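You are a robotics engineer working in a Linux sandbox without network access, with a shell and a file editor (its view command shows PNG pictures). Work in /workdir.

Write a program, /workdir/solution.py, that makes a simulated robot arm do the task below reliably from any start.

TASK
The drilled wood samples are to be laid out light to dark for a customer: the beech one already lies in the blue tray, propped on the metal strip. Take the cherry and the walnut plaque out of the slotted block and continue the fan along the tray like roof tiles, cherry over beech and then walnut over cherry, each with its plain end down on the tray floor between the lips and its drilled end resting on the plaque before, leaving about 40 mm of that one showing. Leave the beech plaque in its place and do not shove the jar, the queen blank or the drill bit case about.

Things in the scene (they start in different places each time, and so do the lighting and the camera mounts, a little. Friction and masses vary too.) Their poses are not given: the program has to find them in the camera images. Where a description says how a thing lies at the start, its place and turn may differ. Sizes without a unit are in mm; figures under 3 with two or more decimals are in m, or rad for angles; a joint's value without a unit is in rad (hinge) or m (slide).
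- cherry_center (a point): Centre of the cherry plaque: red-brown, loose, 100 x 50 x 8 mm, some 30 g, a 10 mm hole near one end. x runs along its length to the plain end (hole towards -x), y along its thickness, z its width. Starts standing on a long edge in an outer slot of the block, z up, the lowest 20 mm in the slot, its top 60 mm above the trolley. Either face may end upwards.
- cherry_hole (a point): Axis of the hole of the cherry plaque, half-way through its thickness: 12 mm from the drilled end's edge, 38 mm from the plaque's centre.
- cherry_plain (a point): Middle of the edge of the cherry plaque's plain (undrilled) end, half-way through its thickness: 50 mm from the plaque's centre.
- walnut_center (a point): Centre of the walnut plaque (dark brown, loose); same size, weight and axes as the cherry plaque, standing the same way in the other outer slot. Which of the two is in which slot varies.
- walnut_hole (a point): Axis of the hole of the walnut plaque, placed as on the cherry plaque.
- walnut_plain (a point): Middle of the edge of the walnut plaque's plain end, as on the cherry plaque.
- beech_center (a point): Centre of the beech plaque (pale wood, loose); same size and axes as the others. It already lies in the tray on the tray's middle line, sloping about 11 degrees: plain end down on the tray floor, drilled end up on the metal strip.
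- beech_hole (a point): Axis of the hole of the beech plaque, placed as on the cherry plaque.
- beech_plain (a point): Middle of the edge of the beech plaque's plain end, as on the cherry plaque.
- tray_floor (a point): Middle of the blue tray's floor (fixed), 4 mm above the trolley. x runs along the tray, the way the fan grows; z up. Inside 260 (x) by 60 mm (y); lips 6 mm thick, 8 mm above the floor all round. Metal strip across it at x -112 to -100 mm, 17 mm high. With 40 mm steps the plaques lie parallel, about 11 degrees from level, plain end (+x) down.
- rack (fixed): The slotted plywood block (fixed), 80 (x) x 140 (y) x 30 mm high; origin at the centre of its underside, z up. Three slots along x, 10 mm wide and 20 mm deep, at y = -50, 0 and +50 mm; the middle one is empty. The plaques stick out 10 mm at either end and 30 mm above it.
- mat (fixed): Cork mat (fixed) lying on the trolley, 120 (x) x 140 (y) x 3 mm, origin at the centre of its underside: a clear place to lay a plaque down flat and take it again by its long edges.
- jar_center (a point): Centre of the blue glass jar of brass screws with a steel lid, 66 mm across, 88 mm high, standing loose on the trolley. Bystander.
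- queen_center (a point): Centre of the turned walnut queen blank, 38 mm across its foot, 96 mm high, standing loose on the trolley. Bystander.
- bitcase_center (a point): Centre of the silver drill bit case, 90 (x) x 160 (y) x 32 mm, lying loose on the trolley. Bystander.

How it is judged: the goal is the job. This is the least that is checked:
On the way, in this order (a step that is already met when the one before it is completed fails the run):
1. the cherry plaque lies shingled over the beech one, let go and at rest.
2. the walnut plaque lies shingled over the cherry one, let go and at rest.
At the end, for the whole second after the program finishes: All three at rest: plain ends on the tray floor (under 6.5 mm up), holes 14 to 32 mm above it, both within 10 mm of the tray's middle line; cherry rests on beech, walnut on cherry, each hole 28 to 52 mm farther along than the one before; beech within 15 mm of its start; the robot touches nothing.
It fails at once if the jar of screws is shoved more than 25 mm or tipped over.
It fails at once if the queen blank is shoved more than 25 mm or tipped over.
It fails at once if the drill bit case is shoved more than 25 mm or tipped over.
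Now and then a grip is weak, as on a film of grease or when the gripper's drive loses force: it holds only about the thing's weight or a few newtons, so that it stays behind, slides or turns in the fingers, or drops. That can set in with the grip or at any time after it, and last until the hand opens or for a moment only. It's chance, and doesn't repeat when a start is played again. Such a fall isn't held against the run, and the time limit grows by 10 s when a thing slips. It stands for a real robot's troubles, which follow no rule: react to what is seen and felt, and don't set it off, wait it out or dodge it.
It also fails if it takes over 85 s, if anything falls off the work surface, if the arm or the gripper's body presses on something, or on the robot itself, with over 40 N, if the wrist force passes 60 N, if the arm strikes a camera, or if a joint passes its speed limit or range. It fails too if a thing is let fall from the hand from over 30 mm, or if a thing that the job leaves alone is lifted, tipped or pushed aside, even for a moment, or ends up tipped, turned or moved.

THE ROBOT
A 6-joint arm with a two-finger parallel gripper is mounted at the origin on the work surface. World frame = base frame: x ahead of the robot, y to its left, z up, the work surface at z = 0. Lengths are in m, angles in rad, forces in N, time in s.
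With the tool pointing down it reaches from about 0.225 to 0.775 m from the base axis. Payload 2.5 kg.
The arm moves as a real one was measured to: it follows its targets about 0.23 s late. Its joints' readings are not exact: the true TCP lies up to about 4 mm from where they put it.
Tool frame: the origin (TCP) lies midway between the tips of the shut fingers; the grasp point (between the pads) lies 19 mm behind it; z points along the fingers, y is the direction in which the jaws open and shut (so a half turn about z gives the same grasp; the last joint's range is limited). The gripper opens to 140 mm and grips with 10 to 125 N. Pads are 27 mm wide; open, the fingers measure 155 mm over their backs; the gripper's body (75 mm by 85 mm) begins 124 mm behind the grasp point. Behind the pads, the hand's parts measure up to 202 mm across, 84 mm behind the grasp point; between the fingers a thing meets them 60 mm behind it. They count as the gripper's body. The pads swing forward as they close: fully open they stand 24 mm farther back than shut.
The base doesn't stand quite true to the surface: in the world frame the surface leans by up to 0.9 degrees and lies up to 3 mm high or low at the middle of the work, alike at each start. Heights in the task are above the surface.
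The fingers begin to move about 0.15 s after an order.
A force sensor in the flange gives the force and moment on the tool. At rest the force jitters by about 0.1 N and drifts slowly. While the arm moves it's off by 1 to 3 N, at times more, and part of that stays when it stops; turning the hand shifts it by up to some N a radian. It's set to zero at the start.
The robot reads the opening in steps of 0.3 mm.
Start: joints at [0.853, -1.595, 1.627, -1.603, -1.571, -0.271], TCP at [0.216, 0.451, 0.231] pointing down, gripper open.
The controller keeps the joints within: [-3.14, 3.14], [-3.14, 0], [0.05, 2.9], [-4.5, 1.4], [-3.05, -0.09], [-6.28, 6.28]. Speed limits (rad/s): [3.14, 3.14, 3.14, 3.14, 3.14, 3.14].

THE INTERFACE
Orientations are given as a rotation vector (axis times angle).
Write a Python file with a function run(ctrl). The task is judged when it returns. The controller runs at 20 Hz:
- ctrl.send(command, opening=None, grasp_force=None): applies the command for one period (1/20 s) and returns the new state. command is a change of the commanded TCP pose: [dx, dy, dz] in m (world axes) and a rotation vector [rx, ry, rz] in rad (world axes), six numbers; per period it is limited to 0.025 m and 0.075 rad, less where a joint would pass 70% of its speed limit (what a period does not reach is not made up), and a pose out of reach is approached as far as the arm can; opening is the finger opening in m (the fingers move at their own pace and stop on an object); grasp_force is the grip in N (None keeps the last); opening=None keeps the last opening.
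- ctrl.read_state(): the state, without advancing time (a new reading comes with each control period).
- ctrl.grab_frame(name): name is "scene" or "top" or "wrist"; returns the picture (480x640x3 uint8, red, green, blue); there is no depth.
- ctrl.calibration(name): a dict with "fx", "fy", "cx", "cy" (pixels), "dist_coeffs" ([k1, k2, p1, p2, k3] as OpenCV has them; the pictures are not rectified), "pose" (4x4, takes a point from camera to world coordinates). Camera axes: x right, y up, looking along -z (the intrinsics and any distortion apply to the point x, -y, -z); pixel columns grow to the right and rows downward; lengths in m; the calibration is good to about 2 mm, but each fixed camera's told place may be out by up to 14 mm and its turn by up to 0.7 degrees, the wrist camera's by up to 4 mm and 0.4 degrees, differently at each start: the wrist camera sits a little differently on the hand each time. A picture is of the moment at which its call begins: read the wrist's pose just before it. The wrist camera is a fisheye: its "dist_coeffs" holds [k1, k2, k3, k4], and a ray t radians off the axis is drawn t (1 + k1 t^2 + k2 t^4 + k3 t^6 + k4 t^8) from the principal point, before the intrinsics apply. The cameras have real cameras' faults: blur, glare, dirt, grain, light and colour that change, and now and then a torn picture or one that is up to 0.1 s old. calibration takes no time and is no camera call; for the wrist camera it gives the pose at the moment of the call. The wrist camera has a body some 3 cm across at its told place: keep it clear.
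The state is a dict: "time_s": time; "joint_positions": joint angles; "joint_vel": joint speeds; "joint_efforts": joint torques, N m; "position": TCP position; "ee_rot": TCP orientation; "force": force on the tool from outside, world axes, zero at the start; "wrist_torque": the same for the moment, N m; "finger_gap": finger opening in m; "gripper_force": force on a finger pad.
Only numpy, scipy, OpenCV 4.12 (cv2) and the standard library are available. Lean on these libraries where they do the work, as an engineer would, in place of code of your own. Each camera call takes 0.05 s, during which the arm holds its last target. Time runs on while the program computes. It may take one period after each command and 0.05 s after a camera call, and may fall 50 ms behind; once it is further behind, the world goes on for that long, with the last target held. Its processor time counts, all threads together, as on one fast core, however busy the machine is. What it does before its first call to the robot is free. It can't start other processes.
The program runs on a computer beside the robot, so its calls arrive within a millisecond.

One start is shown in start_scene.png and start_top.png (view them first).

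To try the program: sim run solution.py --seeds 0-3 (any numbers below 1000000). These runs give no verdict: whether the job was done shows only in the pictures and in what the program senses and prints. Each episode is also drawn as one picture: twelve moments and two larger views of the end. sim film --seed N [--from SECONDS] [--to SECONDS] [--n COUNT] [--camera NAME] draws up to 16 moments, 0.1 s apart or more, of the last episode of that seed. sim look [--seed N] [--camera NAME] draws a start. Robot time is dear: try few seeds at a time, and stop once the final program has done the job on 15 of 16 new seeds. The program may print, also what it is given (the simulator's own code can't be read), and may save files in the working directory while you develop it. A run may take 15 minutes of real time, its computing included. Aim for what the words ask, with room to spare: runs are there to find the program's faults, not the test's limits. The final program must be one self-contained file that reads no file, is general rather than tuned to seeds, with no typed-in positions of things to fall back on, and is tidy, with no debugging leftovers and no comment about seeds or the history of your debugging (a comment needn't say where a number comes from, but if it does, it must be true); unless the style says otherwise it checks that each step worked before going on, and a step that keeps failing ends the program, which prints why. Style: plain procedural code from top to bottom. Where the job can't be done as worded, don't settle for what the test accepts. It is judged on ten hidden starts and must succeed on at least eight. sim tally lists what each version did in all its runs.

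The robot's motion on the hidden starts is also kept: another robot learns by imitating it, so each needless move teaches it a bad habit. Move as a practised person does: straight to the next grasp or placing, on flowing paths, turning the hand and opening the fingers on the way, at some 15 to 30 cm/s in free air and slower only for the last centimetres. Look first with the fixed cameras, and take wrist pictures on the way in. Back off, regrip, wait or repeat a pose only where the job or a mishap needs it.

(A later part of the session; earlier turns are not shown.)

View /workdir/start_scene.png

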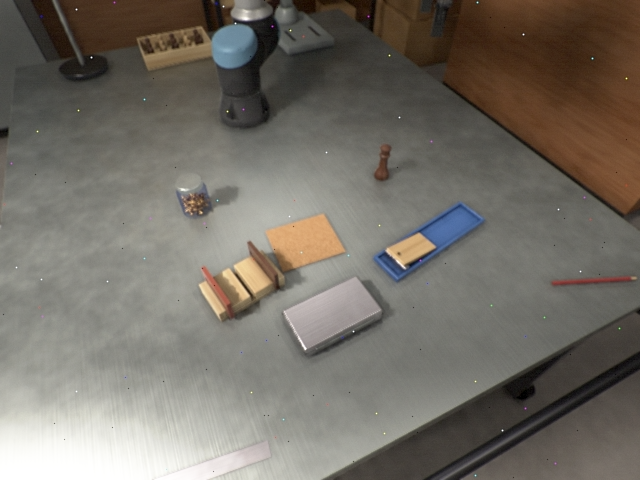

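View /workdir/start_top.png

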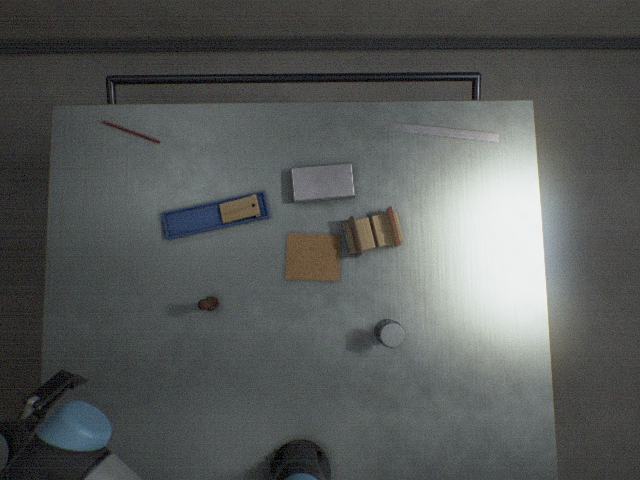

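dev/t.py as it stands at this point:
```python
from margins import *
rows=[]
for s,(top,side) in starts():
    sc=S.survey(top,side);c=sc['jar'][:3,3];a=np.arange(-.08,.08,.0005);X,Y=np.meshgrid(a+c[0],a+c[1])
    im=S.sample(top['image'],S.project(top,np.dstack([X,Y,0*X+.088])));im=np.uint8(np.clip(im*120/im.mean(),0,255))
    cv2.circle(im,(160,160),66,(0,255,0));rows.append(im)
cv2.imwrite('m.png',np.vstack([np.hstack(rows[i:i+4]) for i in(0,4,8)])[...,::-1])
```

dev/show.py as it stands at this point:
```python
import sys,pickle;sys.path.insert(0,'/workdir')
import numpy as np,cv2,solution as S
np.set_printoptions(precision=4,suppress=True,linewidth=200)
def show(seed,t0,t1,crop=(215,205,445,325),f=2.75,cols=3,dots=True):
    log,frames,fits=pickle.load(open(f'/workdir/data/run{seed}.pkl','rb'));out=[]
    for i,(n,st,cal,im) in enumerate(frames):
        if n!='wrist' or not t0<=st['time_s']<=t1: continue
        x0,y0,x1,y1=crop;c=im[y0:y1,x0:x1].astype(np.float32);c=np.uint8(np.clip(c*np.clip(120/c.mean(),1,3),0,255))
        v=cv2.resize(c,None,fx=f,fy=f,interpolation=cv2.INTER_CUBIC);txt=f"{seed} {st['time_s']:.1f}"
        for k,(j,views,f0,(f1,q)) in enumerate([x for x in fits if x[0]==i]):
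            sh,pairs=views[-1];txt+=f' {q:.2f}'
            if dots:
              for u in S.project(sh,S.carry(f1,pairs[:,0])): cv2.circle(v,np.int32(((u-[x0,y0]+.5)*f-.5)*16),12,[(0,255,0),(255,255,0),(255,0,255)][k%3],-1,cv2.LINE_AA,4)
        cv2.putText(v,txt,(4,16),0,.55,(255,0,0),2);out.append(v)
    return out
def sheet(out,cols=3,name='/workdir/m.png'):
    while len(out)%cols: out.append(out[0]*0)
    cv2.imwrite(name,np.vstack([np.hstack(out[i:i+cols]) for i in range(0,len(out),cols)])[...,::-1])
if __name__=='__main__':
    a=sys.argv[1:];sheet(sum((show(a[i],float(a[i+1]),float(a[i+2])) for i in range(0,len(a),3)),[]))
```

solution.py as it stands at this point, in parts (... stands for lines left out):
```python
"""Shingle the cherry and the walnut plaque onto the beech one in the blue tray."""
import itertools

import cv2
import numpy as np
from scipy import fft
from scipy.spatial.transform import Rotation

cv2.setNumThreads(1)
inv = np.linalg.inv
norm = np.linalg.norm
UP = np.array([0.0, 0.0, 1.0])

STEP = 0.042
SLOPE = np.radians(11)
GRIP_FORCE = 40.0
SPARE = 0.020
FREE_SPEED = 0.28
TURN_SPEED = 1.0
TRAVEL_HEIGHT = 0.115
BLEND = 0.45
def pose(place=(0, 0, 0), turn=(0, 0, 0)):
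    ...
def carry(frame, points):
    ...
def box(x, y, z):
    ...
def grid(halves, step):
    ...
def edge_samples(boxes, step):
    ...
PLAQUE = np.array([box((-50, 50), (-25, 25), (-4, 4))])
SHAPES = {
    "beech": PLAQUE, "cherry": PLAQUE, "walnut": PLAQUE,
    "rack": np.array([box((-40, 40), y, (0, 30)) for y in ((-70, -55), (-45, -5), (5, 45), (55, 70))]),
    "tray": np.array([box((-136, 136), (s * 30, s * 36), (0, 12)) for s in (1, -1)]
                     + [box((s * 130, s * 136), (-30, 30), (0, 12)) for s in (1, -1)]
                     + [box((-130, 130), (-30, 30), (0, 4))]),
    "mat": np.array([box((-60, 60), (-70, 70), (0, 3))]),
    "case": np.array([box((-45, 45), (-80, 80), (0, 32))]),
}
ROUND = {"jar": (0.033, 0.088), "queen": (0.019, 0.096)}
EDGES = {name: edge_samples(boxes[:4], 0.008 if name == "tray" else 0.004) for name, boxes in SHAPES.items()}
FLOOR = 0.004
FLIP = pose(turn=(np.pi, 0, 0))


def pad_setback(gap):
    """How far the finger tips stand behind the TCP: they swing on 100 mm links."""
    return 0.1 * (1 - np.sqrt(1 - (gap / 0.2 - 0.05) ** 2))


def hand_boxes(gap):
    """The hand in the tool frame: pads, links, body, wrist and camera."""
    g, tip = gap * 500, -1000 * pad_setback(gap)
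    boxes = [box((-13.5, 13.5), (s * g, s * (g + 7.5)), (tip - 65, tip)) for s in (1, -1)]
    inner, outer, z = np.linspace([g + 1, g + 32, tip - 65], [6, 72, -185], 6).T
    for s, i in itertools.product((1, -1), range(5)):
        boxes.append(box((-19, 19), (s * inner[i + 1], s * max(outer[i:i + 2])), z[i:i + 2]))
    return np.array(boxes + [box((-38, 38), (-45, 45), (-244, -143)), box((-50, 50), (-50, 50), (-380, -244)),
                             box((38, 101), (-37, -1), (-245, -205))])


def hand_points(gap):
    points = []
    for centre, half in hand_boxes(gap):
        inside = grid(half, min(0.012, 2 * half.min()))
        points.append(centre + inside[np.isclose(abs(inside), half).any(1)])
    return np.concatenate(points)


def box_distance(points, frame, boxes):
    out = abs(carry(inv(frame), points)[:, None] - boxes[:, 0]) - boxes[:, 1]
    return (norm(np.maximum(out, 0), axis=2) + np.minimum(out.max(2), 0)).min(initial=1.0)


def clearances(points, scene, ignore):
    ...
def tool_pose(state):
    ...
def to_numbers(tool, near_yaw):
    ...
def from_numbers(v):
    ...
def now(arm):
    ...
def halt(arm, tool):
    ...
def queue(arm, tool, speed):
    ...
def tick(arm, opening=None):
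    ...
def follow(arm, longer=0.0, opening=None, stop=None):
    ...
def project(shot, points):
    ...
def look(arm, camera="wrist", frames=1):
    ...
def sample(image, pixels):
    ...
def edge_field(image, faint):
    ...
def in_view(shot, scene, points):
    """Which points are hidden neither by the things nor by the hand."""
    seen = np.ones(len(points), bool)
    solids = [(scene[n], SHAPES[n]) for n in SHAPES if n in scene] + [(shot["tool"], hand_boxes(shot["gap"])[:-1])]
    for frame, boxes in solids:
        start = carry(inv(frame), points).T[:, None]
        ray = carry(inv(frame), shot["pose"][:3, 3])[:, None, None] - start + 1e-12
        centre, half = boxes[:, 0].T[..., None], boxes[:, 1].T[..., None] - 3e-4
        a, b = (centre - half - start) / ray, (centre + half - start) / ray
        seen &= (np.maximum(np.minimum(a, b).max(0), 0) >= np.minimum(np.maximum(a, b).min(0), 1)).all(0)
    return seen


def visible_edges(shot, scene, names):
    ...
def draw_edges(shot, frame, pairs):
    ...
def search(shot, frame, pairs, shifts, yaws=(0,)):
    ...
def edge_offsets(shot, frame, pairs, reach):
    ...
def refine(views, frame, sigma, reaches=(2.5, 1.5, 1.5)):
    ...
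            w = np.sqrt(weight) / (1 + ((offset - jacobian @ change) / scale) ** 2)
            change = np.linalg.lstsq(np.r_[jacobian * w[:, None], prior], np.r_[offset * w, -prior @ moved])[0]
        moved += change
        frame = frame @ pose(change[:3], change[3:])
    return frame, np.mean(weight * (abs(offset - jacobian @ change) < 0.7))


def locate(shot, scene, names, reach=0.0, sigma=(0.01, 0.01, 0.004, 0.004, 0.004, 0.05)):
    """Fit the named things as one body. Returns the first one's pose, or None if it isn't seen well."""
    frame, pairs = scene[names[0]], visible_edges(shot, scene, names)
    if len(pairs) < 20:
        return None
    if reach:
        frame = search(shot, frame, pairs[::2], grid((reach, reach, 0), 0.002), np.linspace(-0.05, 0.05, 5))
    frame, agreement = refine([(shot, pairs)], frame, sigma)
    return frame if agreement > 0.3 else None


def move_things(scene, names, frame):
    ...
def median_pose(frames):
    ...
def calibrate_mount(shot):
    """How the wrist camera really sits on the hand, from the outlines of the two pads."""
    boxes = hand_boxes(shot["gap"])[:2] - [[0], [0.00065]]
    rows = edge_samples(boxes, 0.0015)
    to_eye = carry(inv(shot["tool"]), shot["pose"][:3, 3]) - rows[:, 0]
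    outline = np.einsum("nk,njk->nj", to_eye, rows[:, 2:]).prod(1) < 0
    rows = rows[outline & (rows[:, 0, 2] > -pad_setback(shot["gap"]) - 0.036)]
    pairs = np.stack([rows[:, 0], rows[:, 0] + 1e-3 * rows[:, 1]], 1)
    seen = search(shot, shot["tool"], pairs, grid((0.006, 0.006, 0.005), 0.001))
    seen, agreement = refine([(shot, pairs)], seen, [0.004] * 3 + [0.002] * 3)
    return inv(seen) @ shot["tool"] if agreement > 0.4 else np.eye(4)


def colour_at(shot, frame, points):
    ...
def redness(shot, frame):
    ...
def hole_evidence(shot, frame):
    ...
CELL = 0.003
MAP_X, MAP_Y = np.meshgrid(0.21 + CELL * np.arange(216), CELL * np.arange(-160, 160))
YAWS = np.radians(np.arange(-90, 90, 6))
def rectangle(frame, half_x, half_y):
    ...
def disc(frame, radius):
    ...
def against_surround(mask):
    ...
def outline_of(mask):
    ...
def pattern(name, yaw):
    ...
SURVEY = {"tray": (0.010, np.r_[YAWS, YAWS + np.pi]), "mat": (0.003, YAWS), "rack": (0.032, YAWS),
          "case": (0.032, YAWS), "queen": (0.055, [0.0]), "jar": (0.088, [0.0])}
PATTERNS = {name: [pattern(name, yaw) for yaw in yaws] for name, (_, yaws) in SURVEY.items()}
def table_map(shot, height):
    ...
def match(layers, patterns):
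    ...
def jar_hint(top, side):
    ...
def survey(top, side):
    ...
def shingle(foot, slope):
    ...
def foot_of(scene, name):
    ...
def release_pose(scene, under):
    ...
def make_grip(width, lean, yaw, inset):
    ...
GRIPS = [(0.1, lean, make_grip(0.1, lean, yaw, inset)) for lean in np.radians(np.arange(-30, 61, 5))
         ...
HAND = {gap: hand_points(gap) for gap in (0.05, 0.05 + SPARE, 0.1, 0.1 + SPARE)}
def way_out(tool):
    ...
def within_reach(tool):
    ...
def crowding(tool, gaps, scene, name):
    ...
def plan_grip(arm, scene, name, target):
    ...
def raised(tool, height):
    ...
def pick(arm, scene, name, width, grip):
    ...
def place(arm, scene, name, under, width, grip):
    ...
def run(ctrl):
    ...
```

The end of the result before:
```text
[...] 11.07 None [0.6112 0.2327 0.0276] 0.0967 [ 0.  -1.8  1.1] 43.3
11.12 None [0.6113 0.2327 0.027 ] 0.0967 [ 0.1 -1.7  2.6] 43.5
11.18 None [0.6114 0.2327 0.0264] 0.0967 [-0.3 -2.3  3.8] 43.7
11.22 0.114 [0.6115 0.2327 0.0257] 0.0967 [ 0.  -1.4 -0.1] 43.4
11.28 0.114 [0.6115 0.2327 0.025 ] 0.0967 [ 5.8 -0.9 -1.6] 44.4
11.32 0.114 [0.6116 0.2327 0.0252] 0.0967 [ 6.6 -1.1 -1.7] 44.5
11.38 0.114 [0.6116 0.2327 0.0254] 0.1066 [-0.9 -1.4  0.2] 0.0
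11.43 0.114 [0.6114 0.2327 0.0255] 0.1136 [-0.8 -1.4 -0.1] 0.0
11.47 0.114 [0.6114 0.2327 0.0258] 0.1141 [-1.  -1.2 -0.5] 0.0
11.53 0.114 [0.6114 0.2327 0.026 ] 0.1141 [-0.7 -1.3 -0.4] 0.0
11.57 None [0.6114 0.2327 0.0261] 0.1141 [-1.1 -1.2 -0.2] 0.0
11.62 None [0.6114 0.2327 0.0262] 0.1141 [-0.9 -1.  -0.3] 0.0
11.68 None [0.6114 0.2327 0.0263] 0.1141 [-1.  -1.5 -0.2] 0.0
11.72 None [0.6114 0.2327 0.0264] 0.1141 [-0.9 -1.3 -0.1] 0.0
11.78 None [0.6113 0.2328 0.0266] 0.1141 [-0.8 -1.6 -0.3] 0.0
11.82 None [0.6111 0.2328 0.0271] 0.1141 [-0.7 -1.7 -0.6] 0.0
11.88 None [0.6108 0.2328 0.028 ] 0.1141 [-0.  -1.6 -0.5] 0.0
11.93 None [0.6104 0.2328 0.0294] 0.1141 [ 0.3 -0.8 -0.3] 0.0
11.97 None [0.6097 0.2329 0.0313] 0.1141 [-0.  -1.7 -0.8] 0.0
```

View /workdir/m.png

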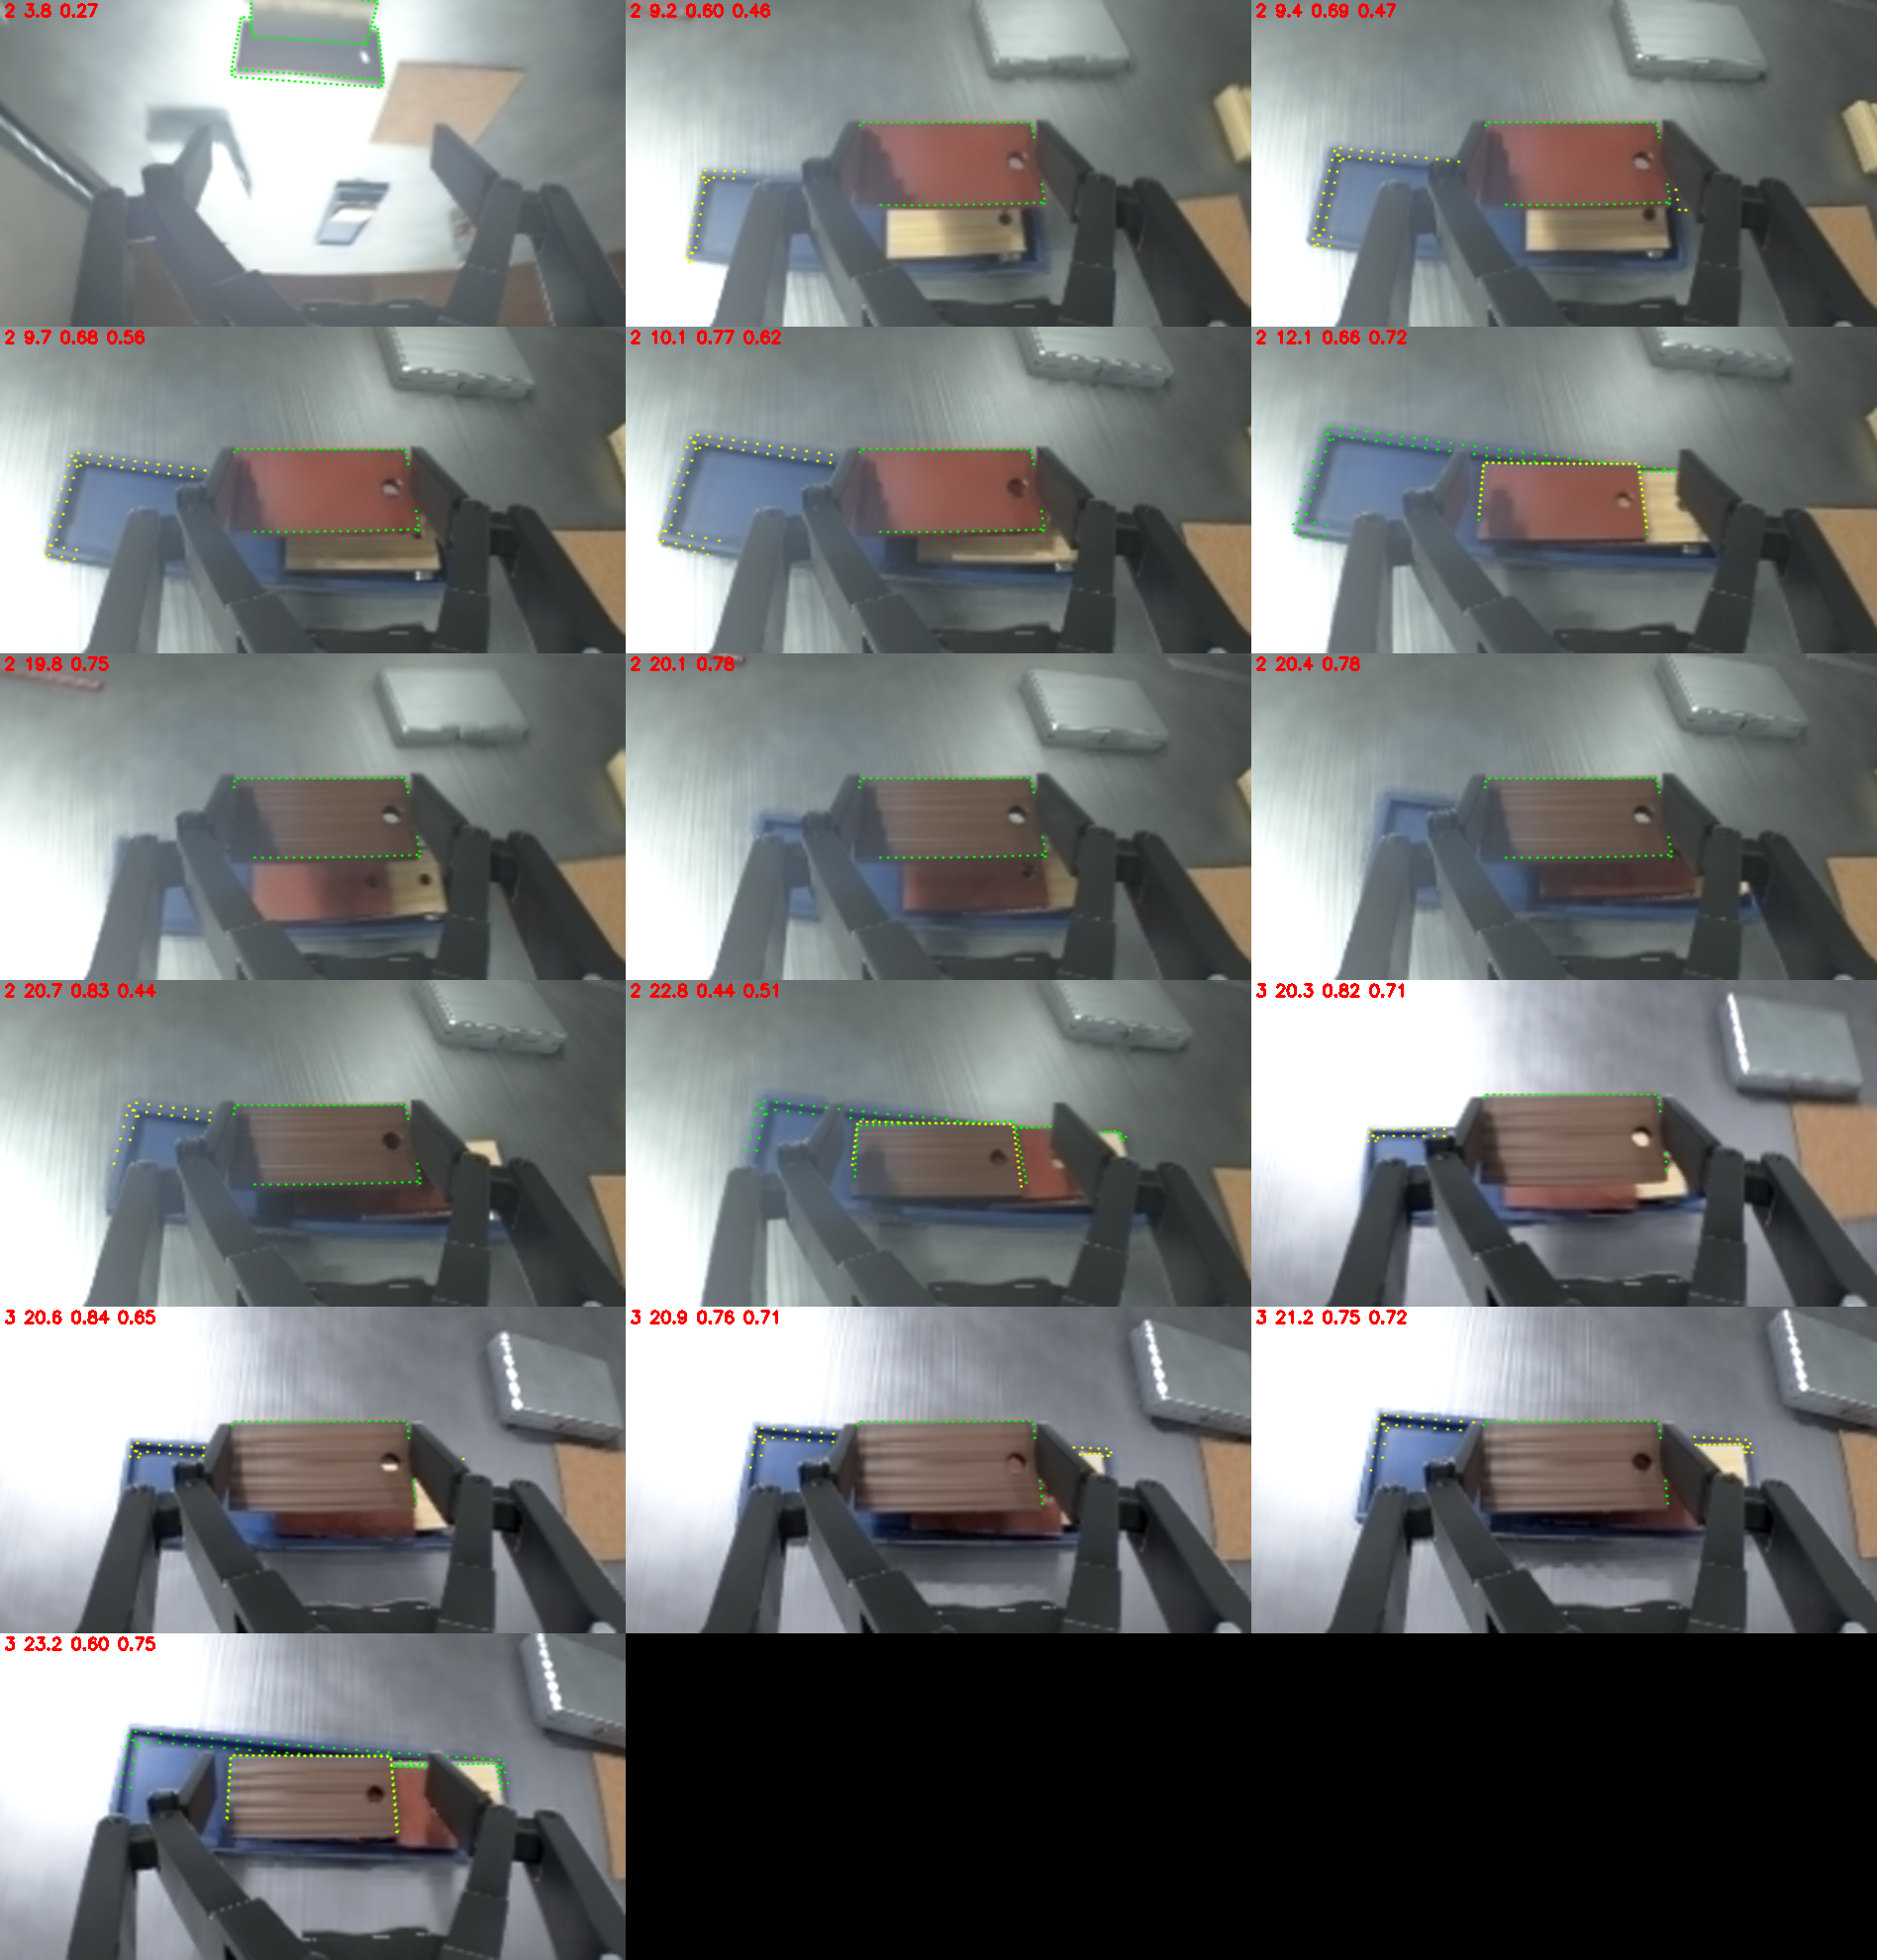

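```bash
cd /workdir; cat > dev/t.py <<'E'
from show import *
def hand_parts(gap):
    g, tip = gap * 500, -1000 * S.pad_setback(gap)
    ez=-150-32*gap/.14; ey=60+10*gap/.14
    finger = [(13.5, (g, g + 7.5, tip), (g, g + 7.5, tip - 66)),
              (13.5, (g, g + 32, tip - 70), (g, g + 32, tip - 84)),
              (18, (g + 1, g + 15, tip - 66), (5, 21, -172)),
              (13.5, (g + 19, g + 32, tip - 72), (ey-16, ey+2, ez))]
    parts = [[[(x, s * y, end[2]) for x in (-w, w) for y in end[:2]] for end in ends] for w, *ends in finger for s in (1, -1)]
    parts.append([[(x,y,z) for x in(-w,w) for y in(-h,h)] for w,h,z in((20,30,-143),(38,43,-190))])
    return np.array(parts).reshape(-1,8,3)/1000
out=[]
log,shots=pickle.load(open('/workdir/data/c3.pkl','rb'))
for tag,st,c,im in shots:
    if tag not in('far','mat','tray','near'):continue
    sh=dict(c);T=S.tool_pose(st)@S.inv(S.pose([-.001,.0009,.0012]));x0,y0=190,230;f=3.5
    v=cv2.resize(np.uint8(255*(im[y0:420,x0:470]/255)**.6),None,fx=f,fy=f,interpolation=cv2.INTER_CUBIC)
    for p in hand_parts(st['finger_gap']):
        u=(S.project(sh,S.carry(T,p))-[x0,y0]+.5)*f;cv2.polylines(v,[cv2.convexHull(np.int32(u))],True,(0,255,0))
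    out.append(v)
sheet(out,2)
sheet(show(3,9,13,(225,215,425,320),4.5,dots=False)+show(3,23,24,(225,215,425,320),4.5,dots=False),2,'/workdir/m2.png')
E
python3 dev/t.py
```

View /workdir/m.png

View /workdir/m2.png

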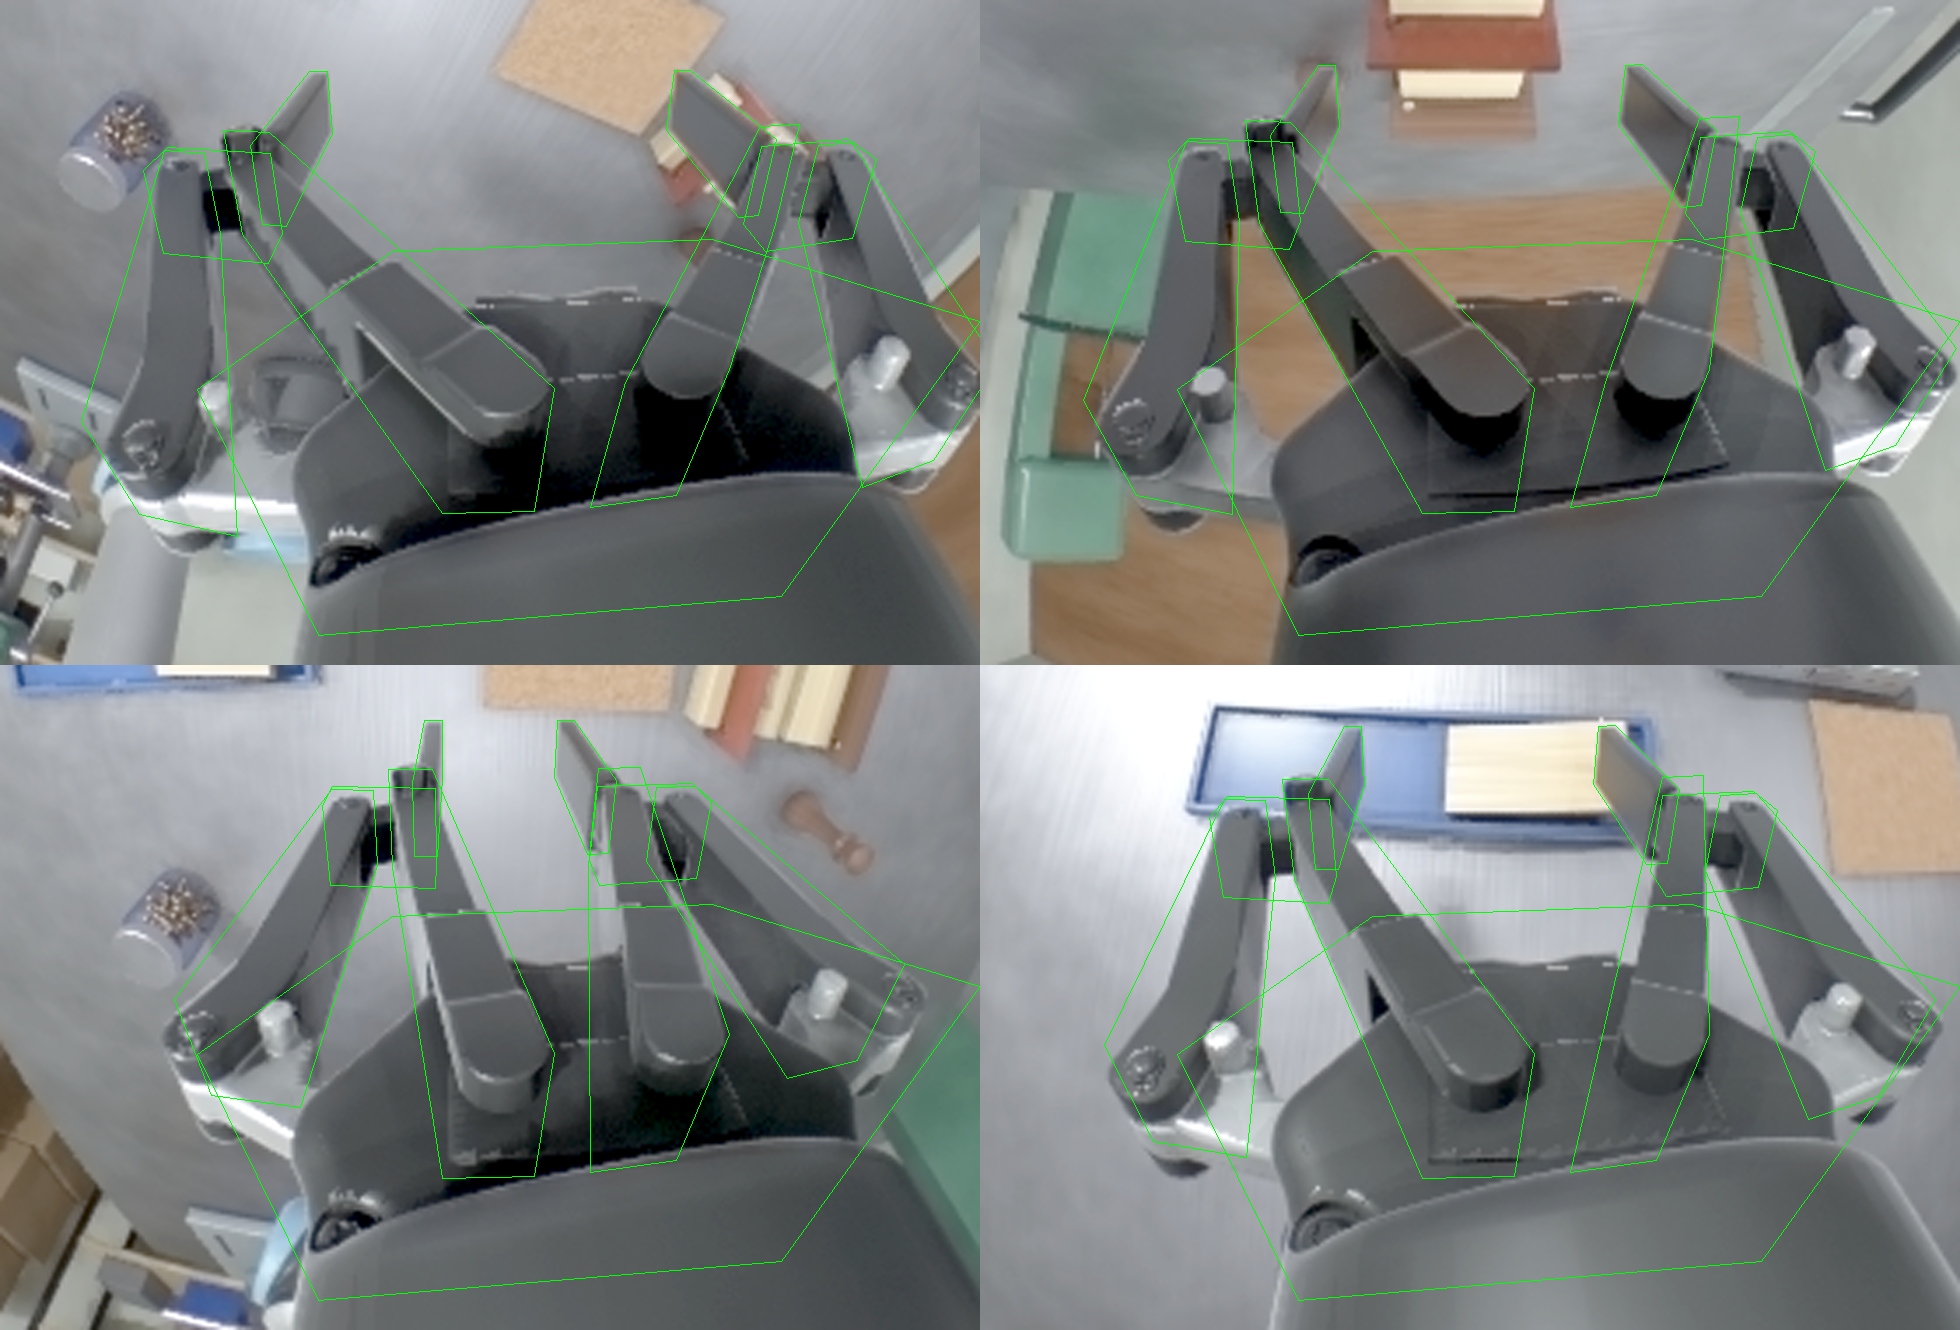

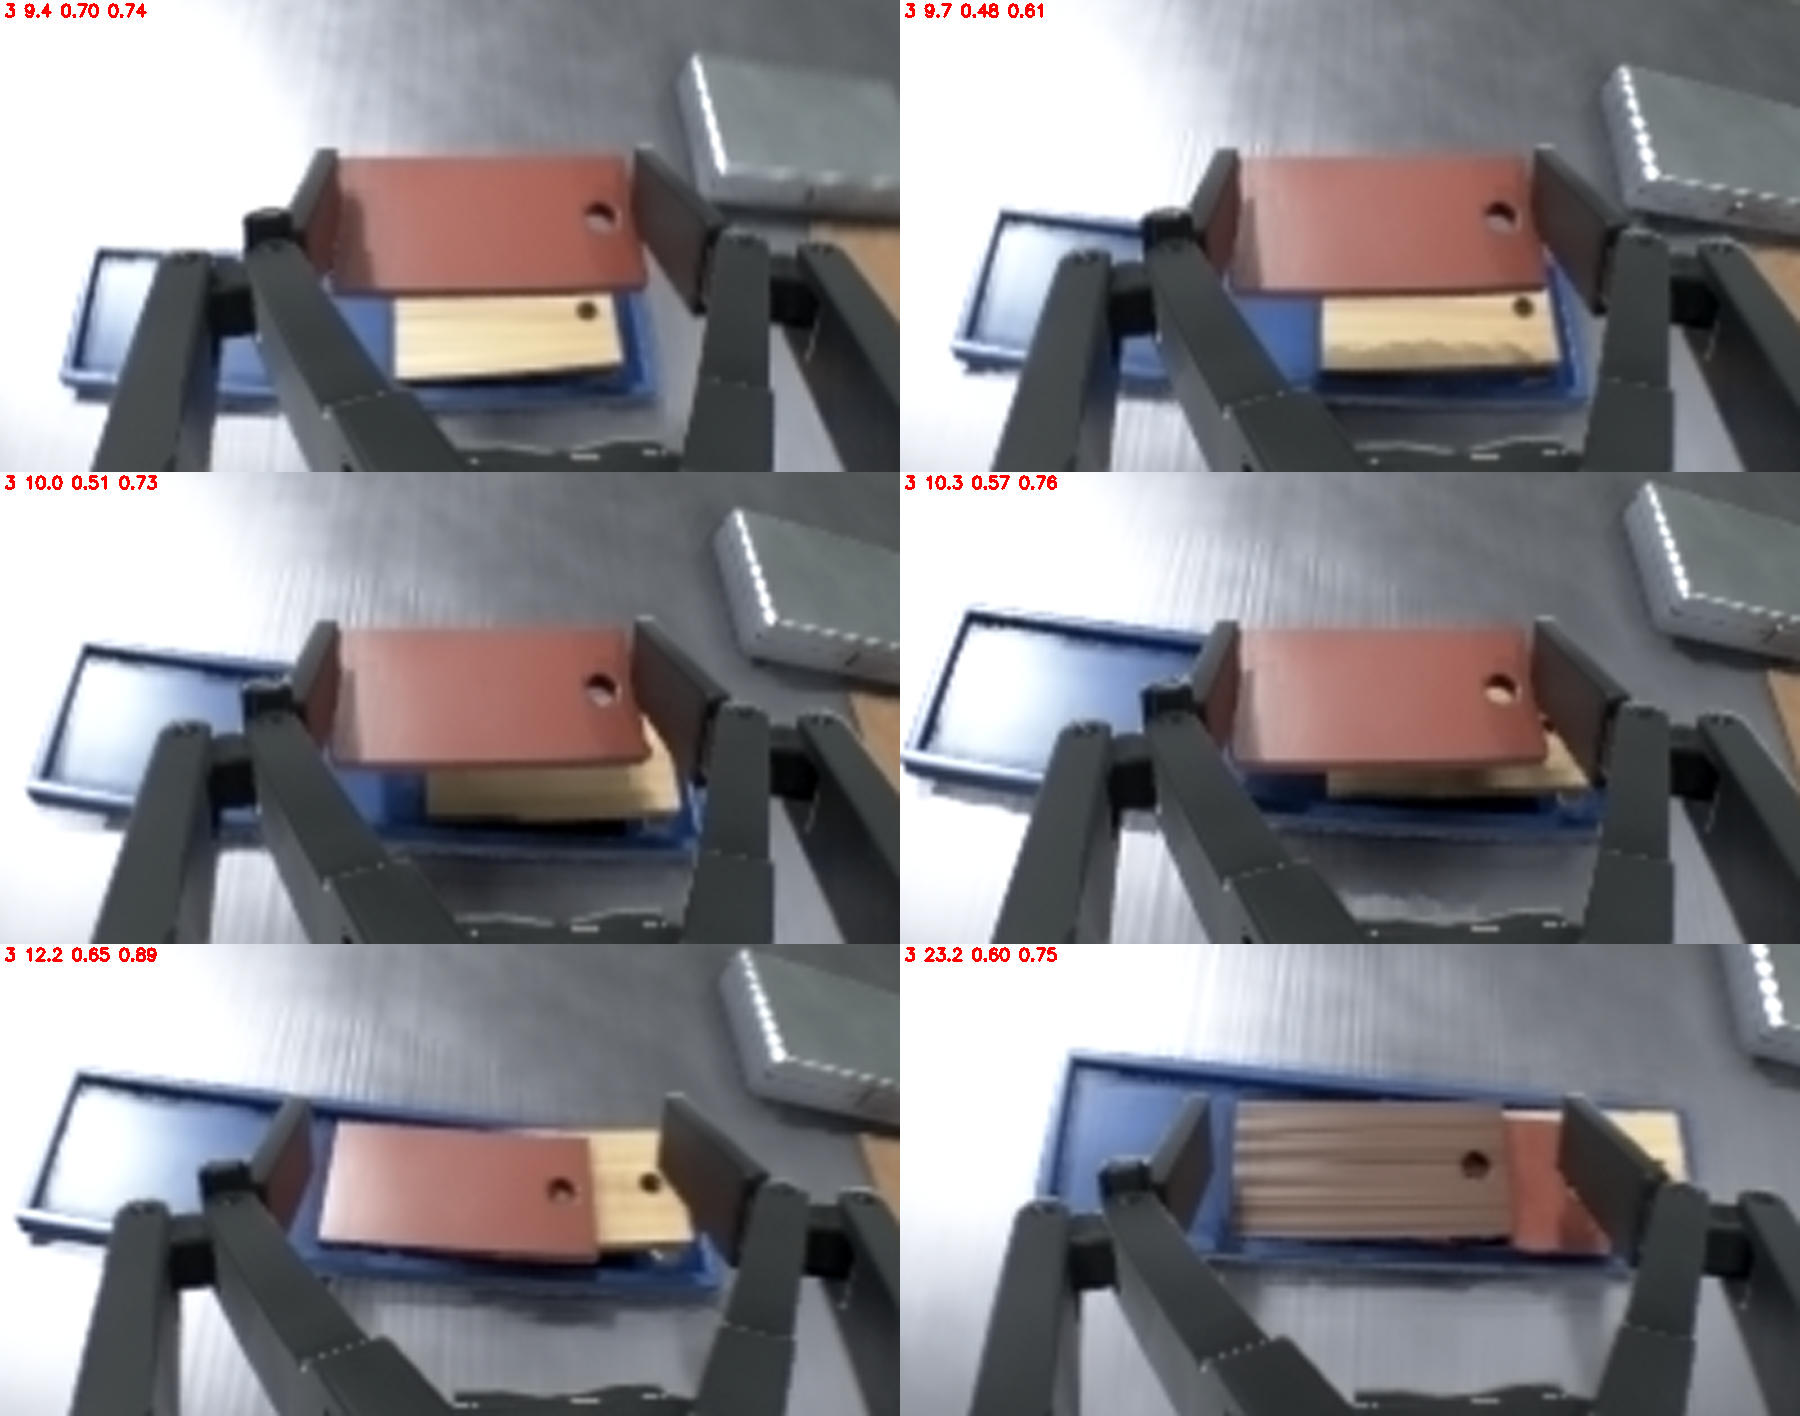

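```bash
cd /workdir; python3 - <<'E'
s=open('solution.py').read()
a=s.index('def hand_boxes');b=s.index('def box_distance')
s=s[:a]+'''def hand_parts(gap):
    """The hand as eight-cornered solids in the tool frame: pads, links, body, wrist and, last, the camera."""
    g, tip = gap * 500, -1000 * pad_setback(gap)
    elbow_y, elbow_z = 60 + g / 7, -150 - 0.46 * g
    finger = [[(13.5, g, g + 7.5, tip), (13.5, g, g + 7.5, tip - 66)],
              [(13.5, g, g + 32, tip - 70), (13.5, g, g + 32, tip - 84)],
              [(18, g + 1, g + 15, tip - 66), (18, 5, 21, -172)],
              [(13.5, g + 19, g + 32, tip - 72), (13.5, elbow_y - 16, elbow_y + 3, elbow_z)]]
    body = [[(14, -25, 25, -143), (30, -45, 45, -190)], [(38, -65, 65, -190), (45, -45, 45, -244)],
            [(45, -45, 45, -244), (55, -55, 55, -380)]]
    parts = [[(x, side * y, z) for w, y0, y1, z in ends for x in (-w, w) for y in (y0, y1)]
             for group, side in ((finger, 1), (finger, -1), (body, 1)) for ends in group]
    parts.append([(x, y, z) for z in (-205, -245) for x in (38, 101) for y in (-37, -1)])
    return np.array(parts) / 1000


def hand_points(gap):
    """Points all over the hand's surface, its body taken at the full stated size."""
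    body = [(x, y, z) for z in (-0.143, -0.19) for x in (-0.0375, 0.0375) for y in (-0.0425, 0.0425)]
    points = []
    for part in [*hand_parts(gap), np.array(body)]:
        sides = [np.linspace(0, 1, 2 + int(norm(part[k] - part[0]) / 0.01)) for k in (4, 2, 1)]
        shares = np.array([s for s in itertools.product(*sides) if min(s) == 0 or max(s) == 1])
        points.append(interpn([(0, 1)] * 3, part.reshape(2, 2, 2, 3), shares))
    return np.concatenate(points)


'''+s[b:]
s=s.replace("from scipy import fft\n","from scipy import fft\nfrom scipy.interpolate import interpn\n")
a=s.index('    seen = np.ones(len(points), bool)');b=s.index('        start = carry(inv(frame), points).T')
s=s[:a]+'''    hand = np.zeros(shot["image"].shape[:2], np.uint8)
    for corners in project(shot, carry(shot["tool"], hand_parts(shot["gap"])[:-1])):
        cv2.fillConvexPoly(hand, cv2.convexHull(np.int32(corners.round())), 1)
    pixels = np.float32(project(shot, points))[None]
    seen = cv2.remap(cv2.dilate(hand, None), pixels, None, cv2.INTER_NEAREST, borderValue=1)[0] == 0
    for frame, boxes in [(scene[name], SHAPES[name]) for name in SHAPES if name in scene]:
'''+s[b:]
s=s.replace('''    boxes = hand_boxes(shot["gap"])[:2] - [[0], [0.00065]]
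''','''    pads = hand_parts(shot["gap"])[[0, 4]]
    boxes = np.stack([pads.mean(1), np.ptp(pads, axis=1) / 2 - 0.00065], 1)
''')
s=s.replace('0.008 if name == "tray" else 0.004','0.016 if name == "tray" else 0.003')
s=s.replace('''def locate(shot, scene, names, reach=0.0, sigma=(0.01, 0.01, 0.004, 0.004, 0.004, 0.05)):''','''def locate(shot, scene, names, reach=0.0, sigma=(0.01, 0.01, 0.003, 0.003, 0.003, 0.01)):''')
s=s.replace("np.linspace(-0.05, 0.05, 5))","np.linspace(-1, 1, 1 + 2 * int(sigma[5] / 0.02)) * sigma[5] * (sigma[5] >= 0.02))")
open('solution.py','w').write(s)
E
cat > dev/t.py <<'E'
from show import *
f=lambda U:np.r_[U[:3,3]*1000,np.degrees(np.arctan2(U[1,0],U[0,0]))].round(1)
out=[]
for seed in(2,3):
    log,frames,fits=pickle.load(open(f'data/run{seed}.pkl','rb'))
    mk=lambda fr,M=np.eye(4):dict(fr[2],image=np.float32(fr[3]),tool=S.tool_pose(fr[1]),gap=fr[1]['finger_gap'],pose=S.tool_pose(fr[1])@M@S.inv(S.tool_pose(fr[1]))@fr[2]['pose'])
    sc=S.survey(mk(frames[0]),mk(frames[3]));M=S.calibrate_mount(mk(frames[4]));print('top',f(sc['tray']))
    S.move_things(sc,['tray','beech'],S.locate(mk(frames[4],M),sc,['tray','beech'],.034));print('start',f(sc['tray']))
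    for i,fr in enumerate(frames):
        t=fr[1]['time_s']
        if 9<t<13:
            sh=mk(fr,M);sc['cherry']=[x for x in fits if x[0]==i][0 if t<12 else 1][3][0]
            a=S.locate(sh,sc,['tray','beech'],.01);b=S.locate(sh,sc,['beech'],.01)
            print(t,None if a is None else f(a),None if b is None else f(b@S.inv(sc['beech'])@sc['tray']),S.foot_of(dict(sc,tray=a),'cherry') if t>12 else '')
E
python3 dev/t.py
```

```text
top [613.2 217.3   0.   78.2]
start [603.5 208.2   0.   78.1]
9.1583 [602.5 209.4  -0.3  78.1] [602.4 209.8   0.5  78.1] 
9.4083 [602.2 210.2   0.7  77.9] [601.7 210.5   1.1  78.2] 
9.7083 [601.7 209.9   0.4  77.8] [601.6 209.9  -0.3  78.1] 
10.0583 [601.8 210.    0.1  77.8] [601.4 210.2  -0.4  78.2] 
12.1083 [601.9 209.8   0.1  77.7] [601.1 206.4   0.3  78. ] [0.0279 0.0001 0.0034]
top [597.9 251.3  -0.   92.1]
start [595.6 260.4   1.7  92.1]
9.375 [598.1 257.1   1.   92.1] [598.7 257.3   1.7  92.1] 
9.675 [597.2 257.4   1.6  92.1] [599.1 257.3   1.4  92.1] 
9.975 [597.4 256.9   0.8  92.1] [597.3 256.9   1.   92.1] 
10.325 [597.2 257.    1.1  92.1] [597.2 257.2   2.3  91.9] 
12.225 [597.5 257.4   0.4  92.1] [597.5 257.9   1.7  91.8] [0.0232 0.0003 0.0017]
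```

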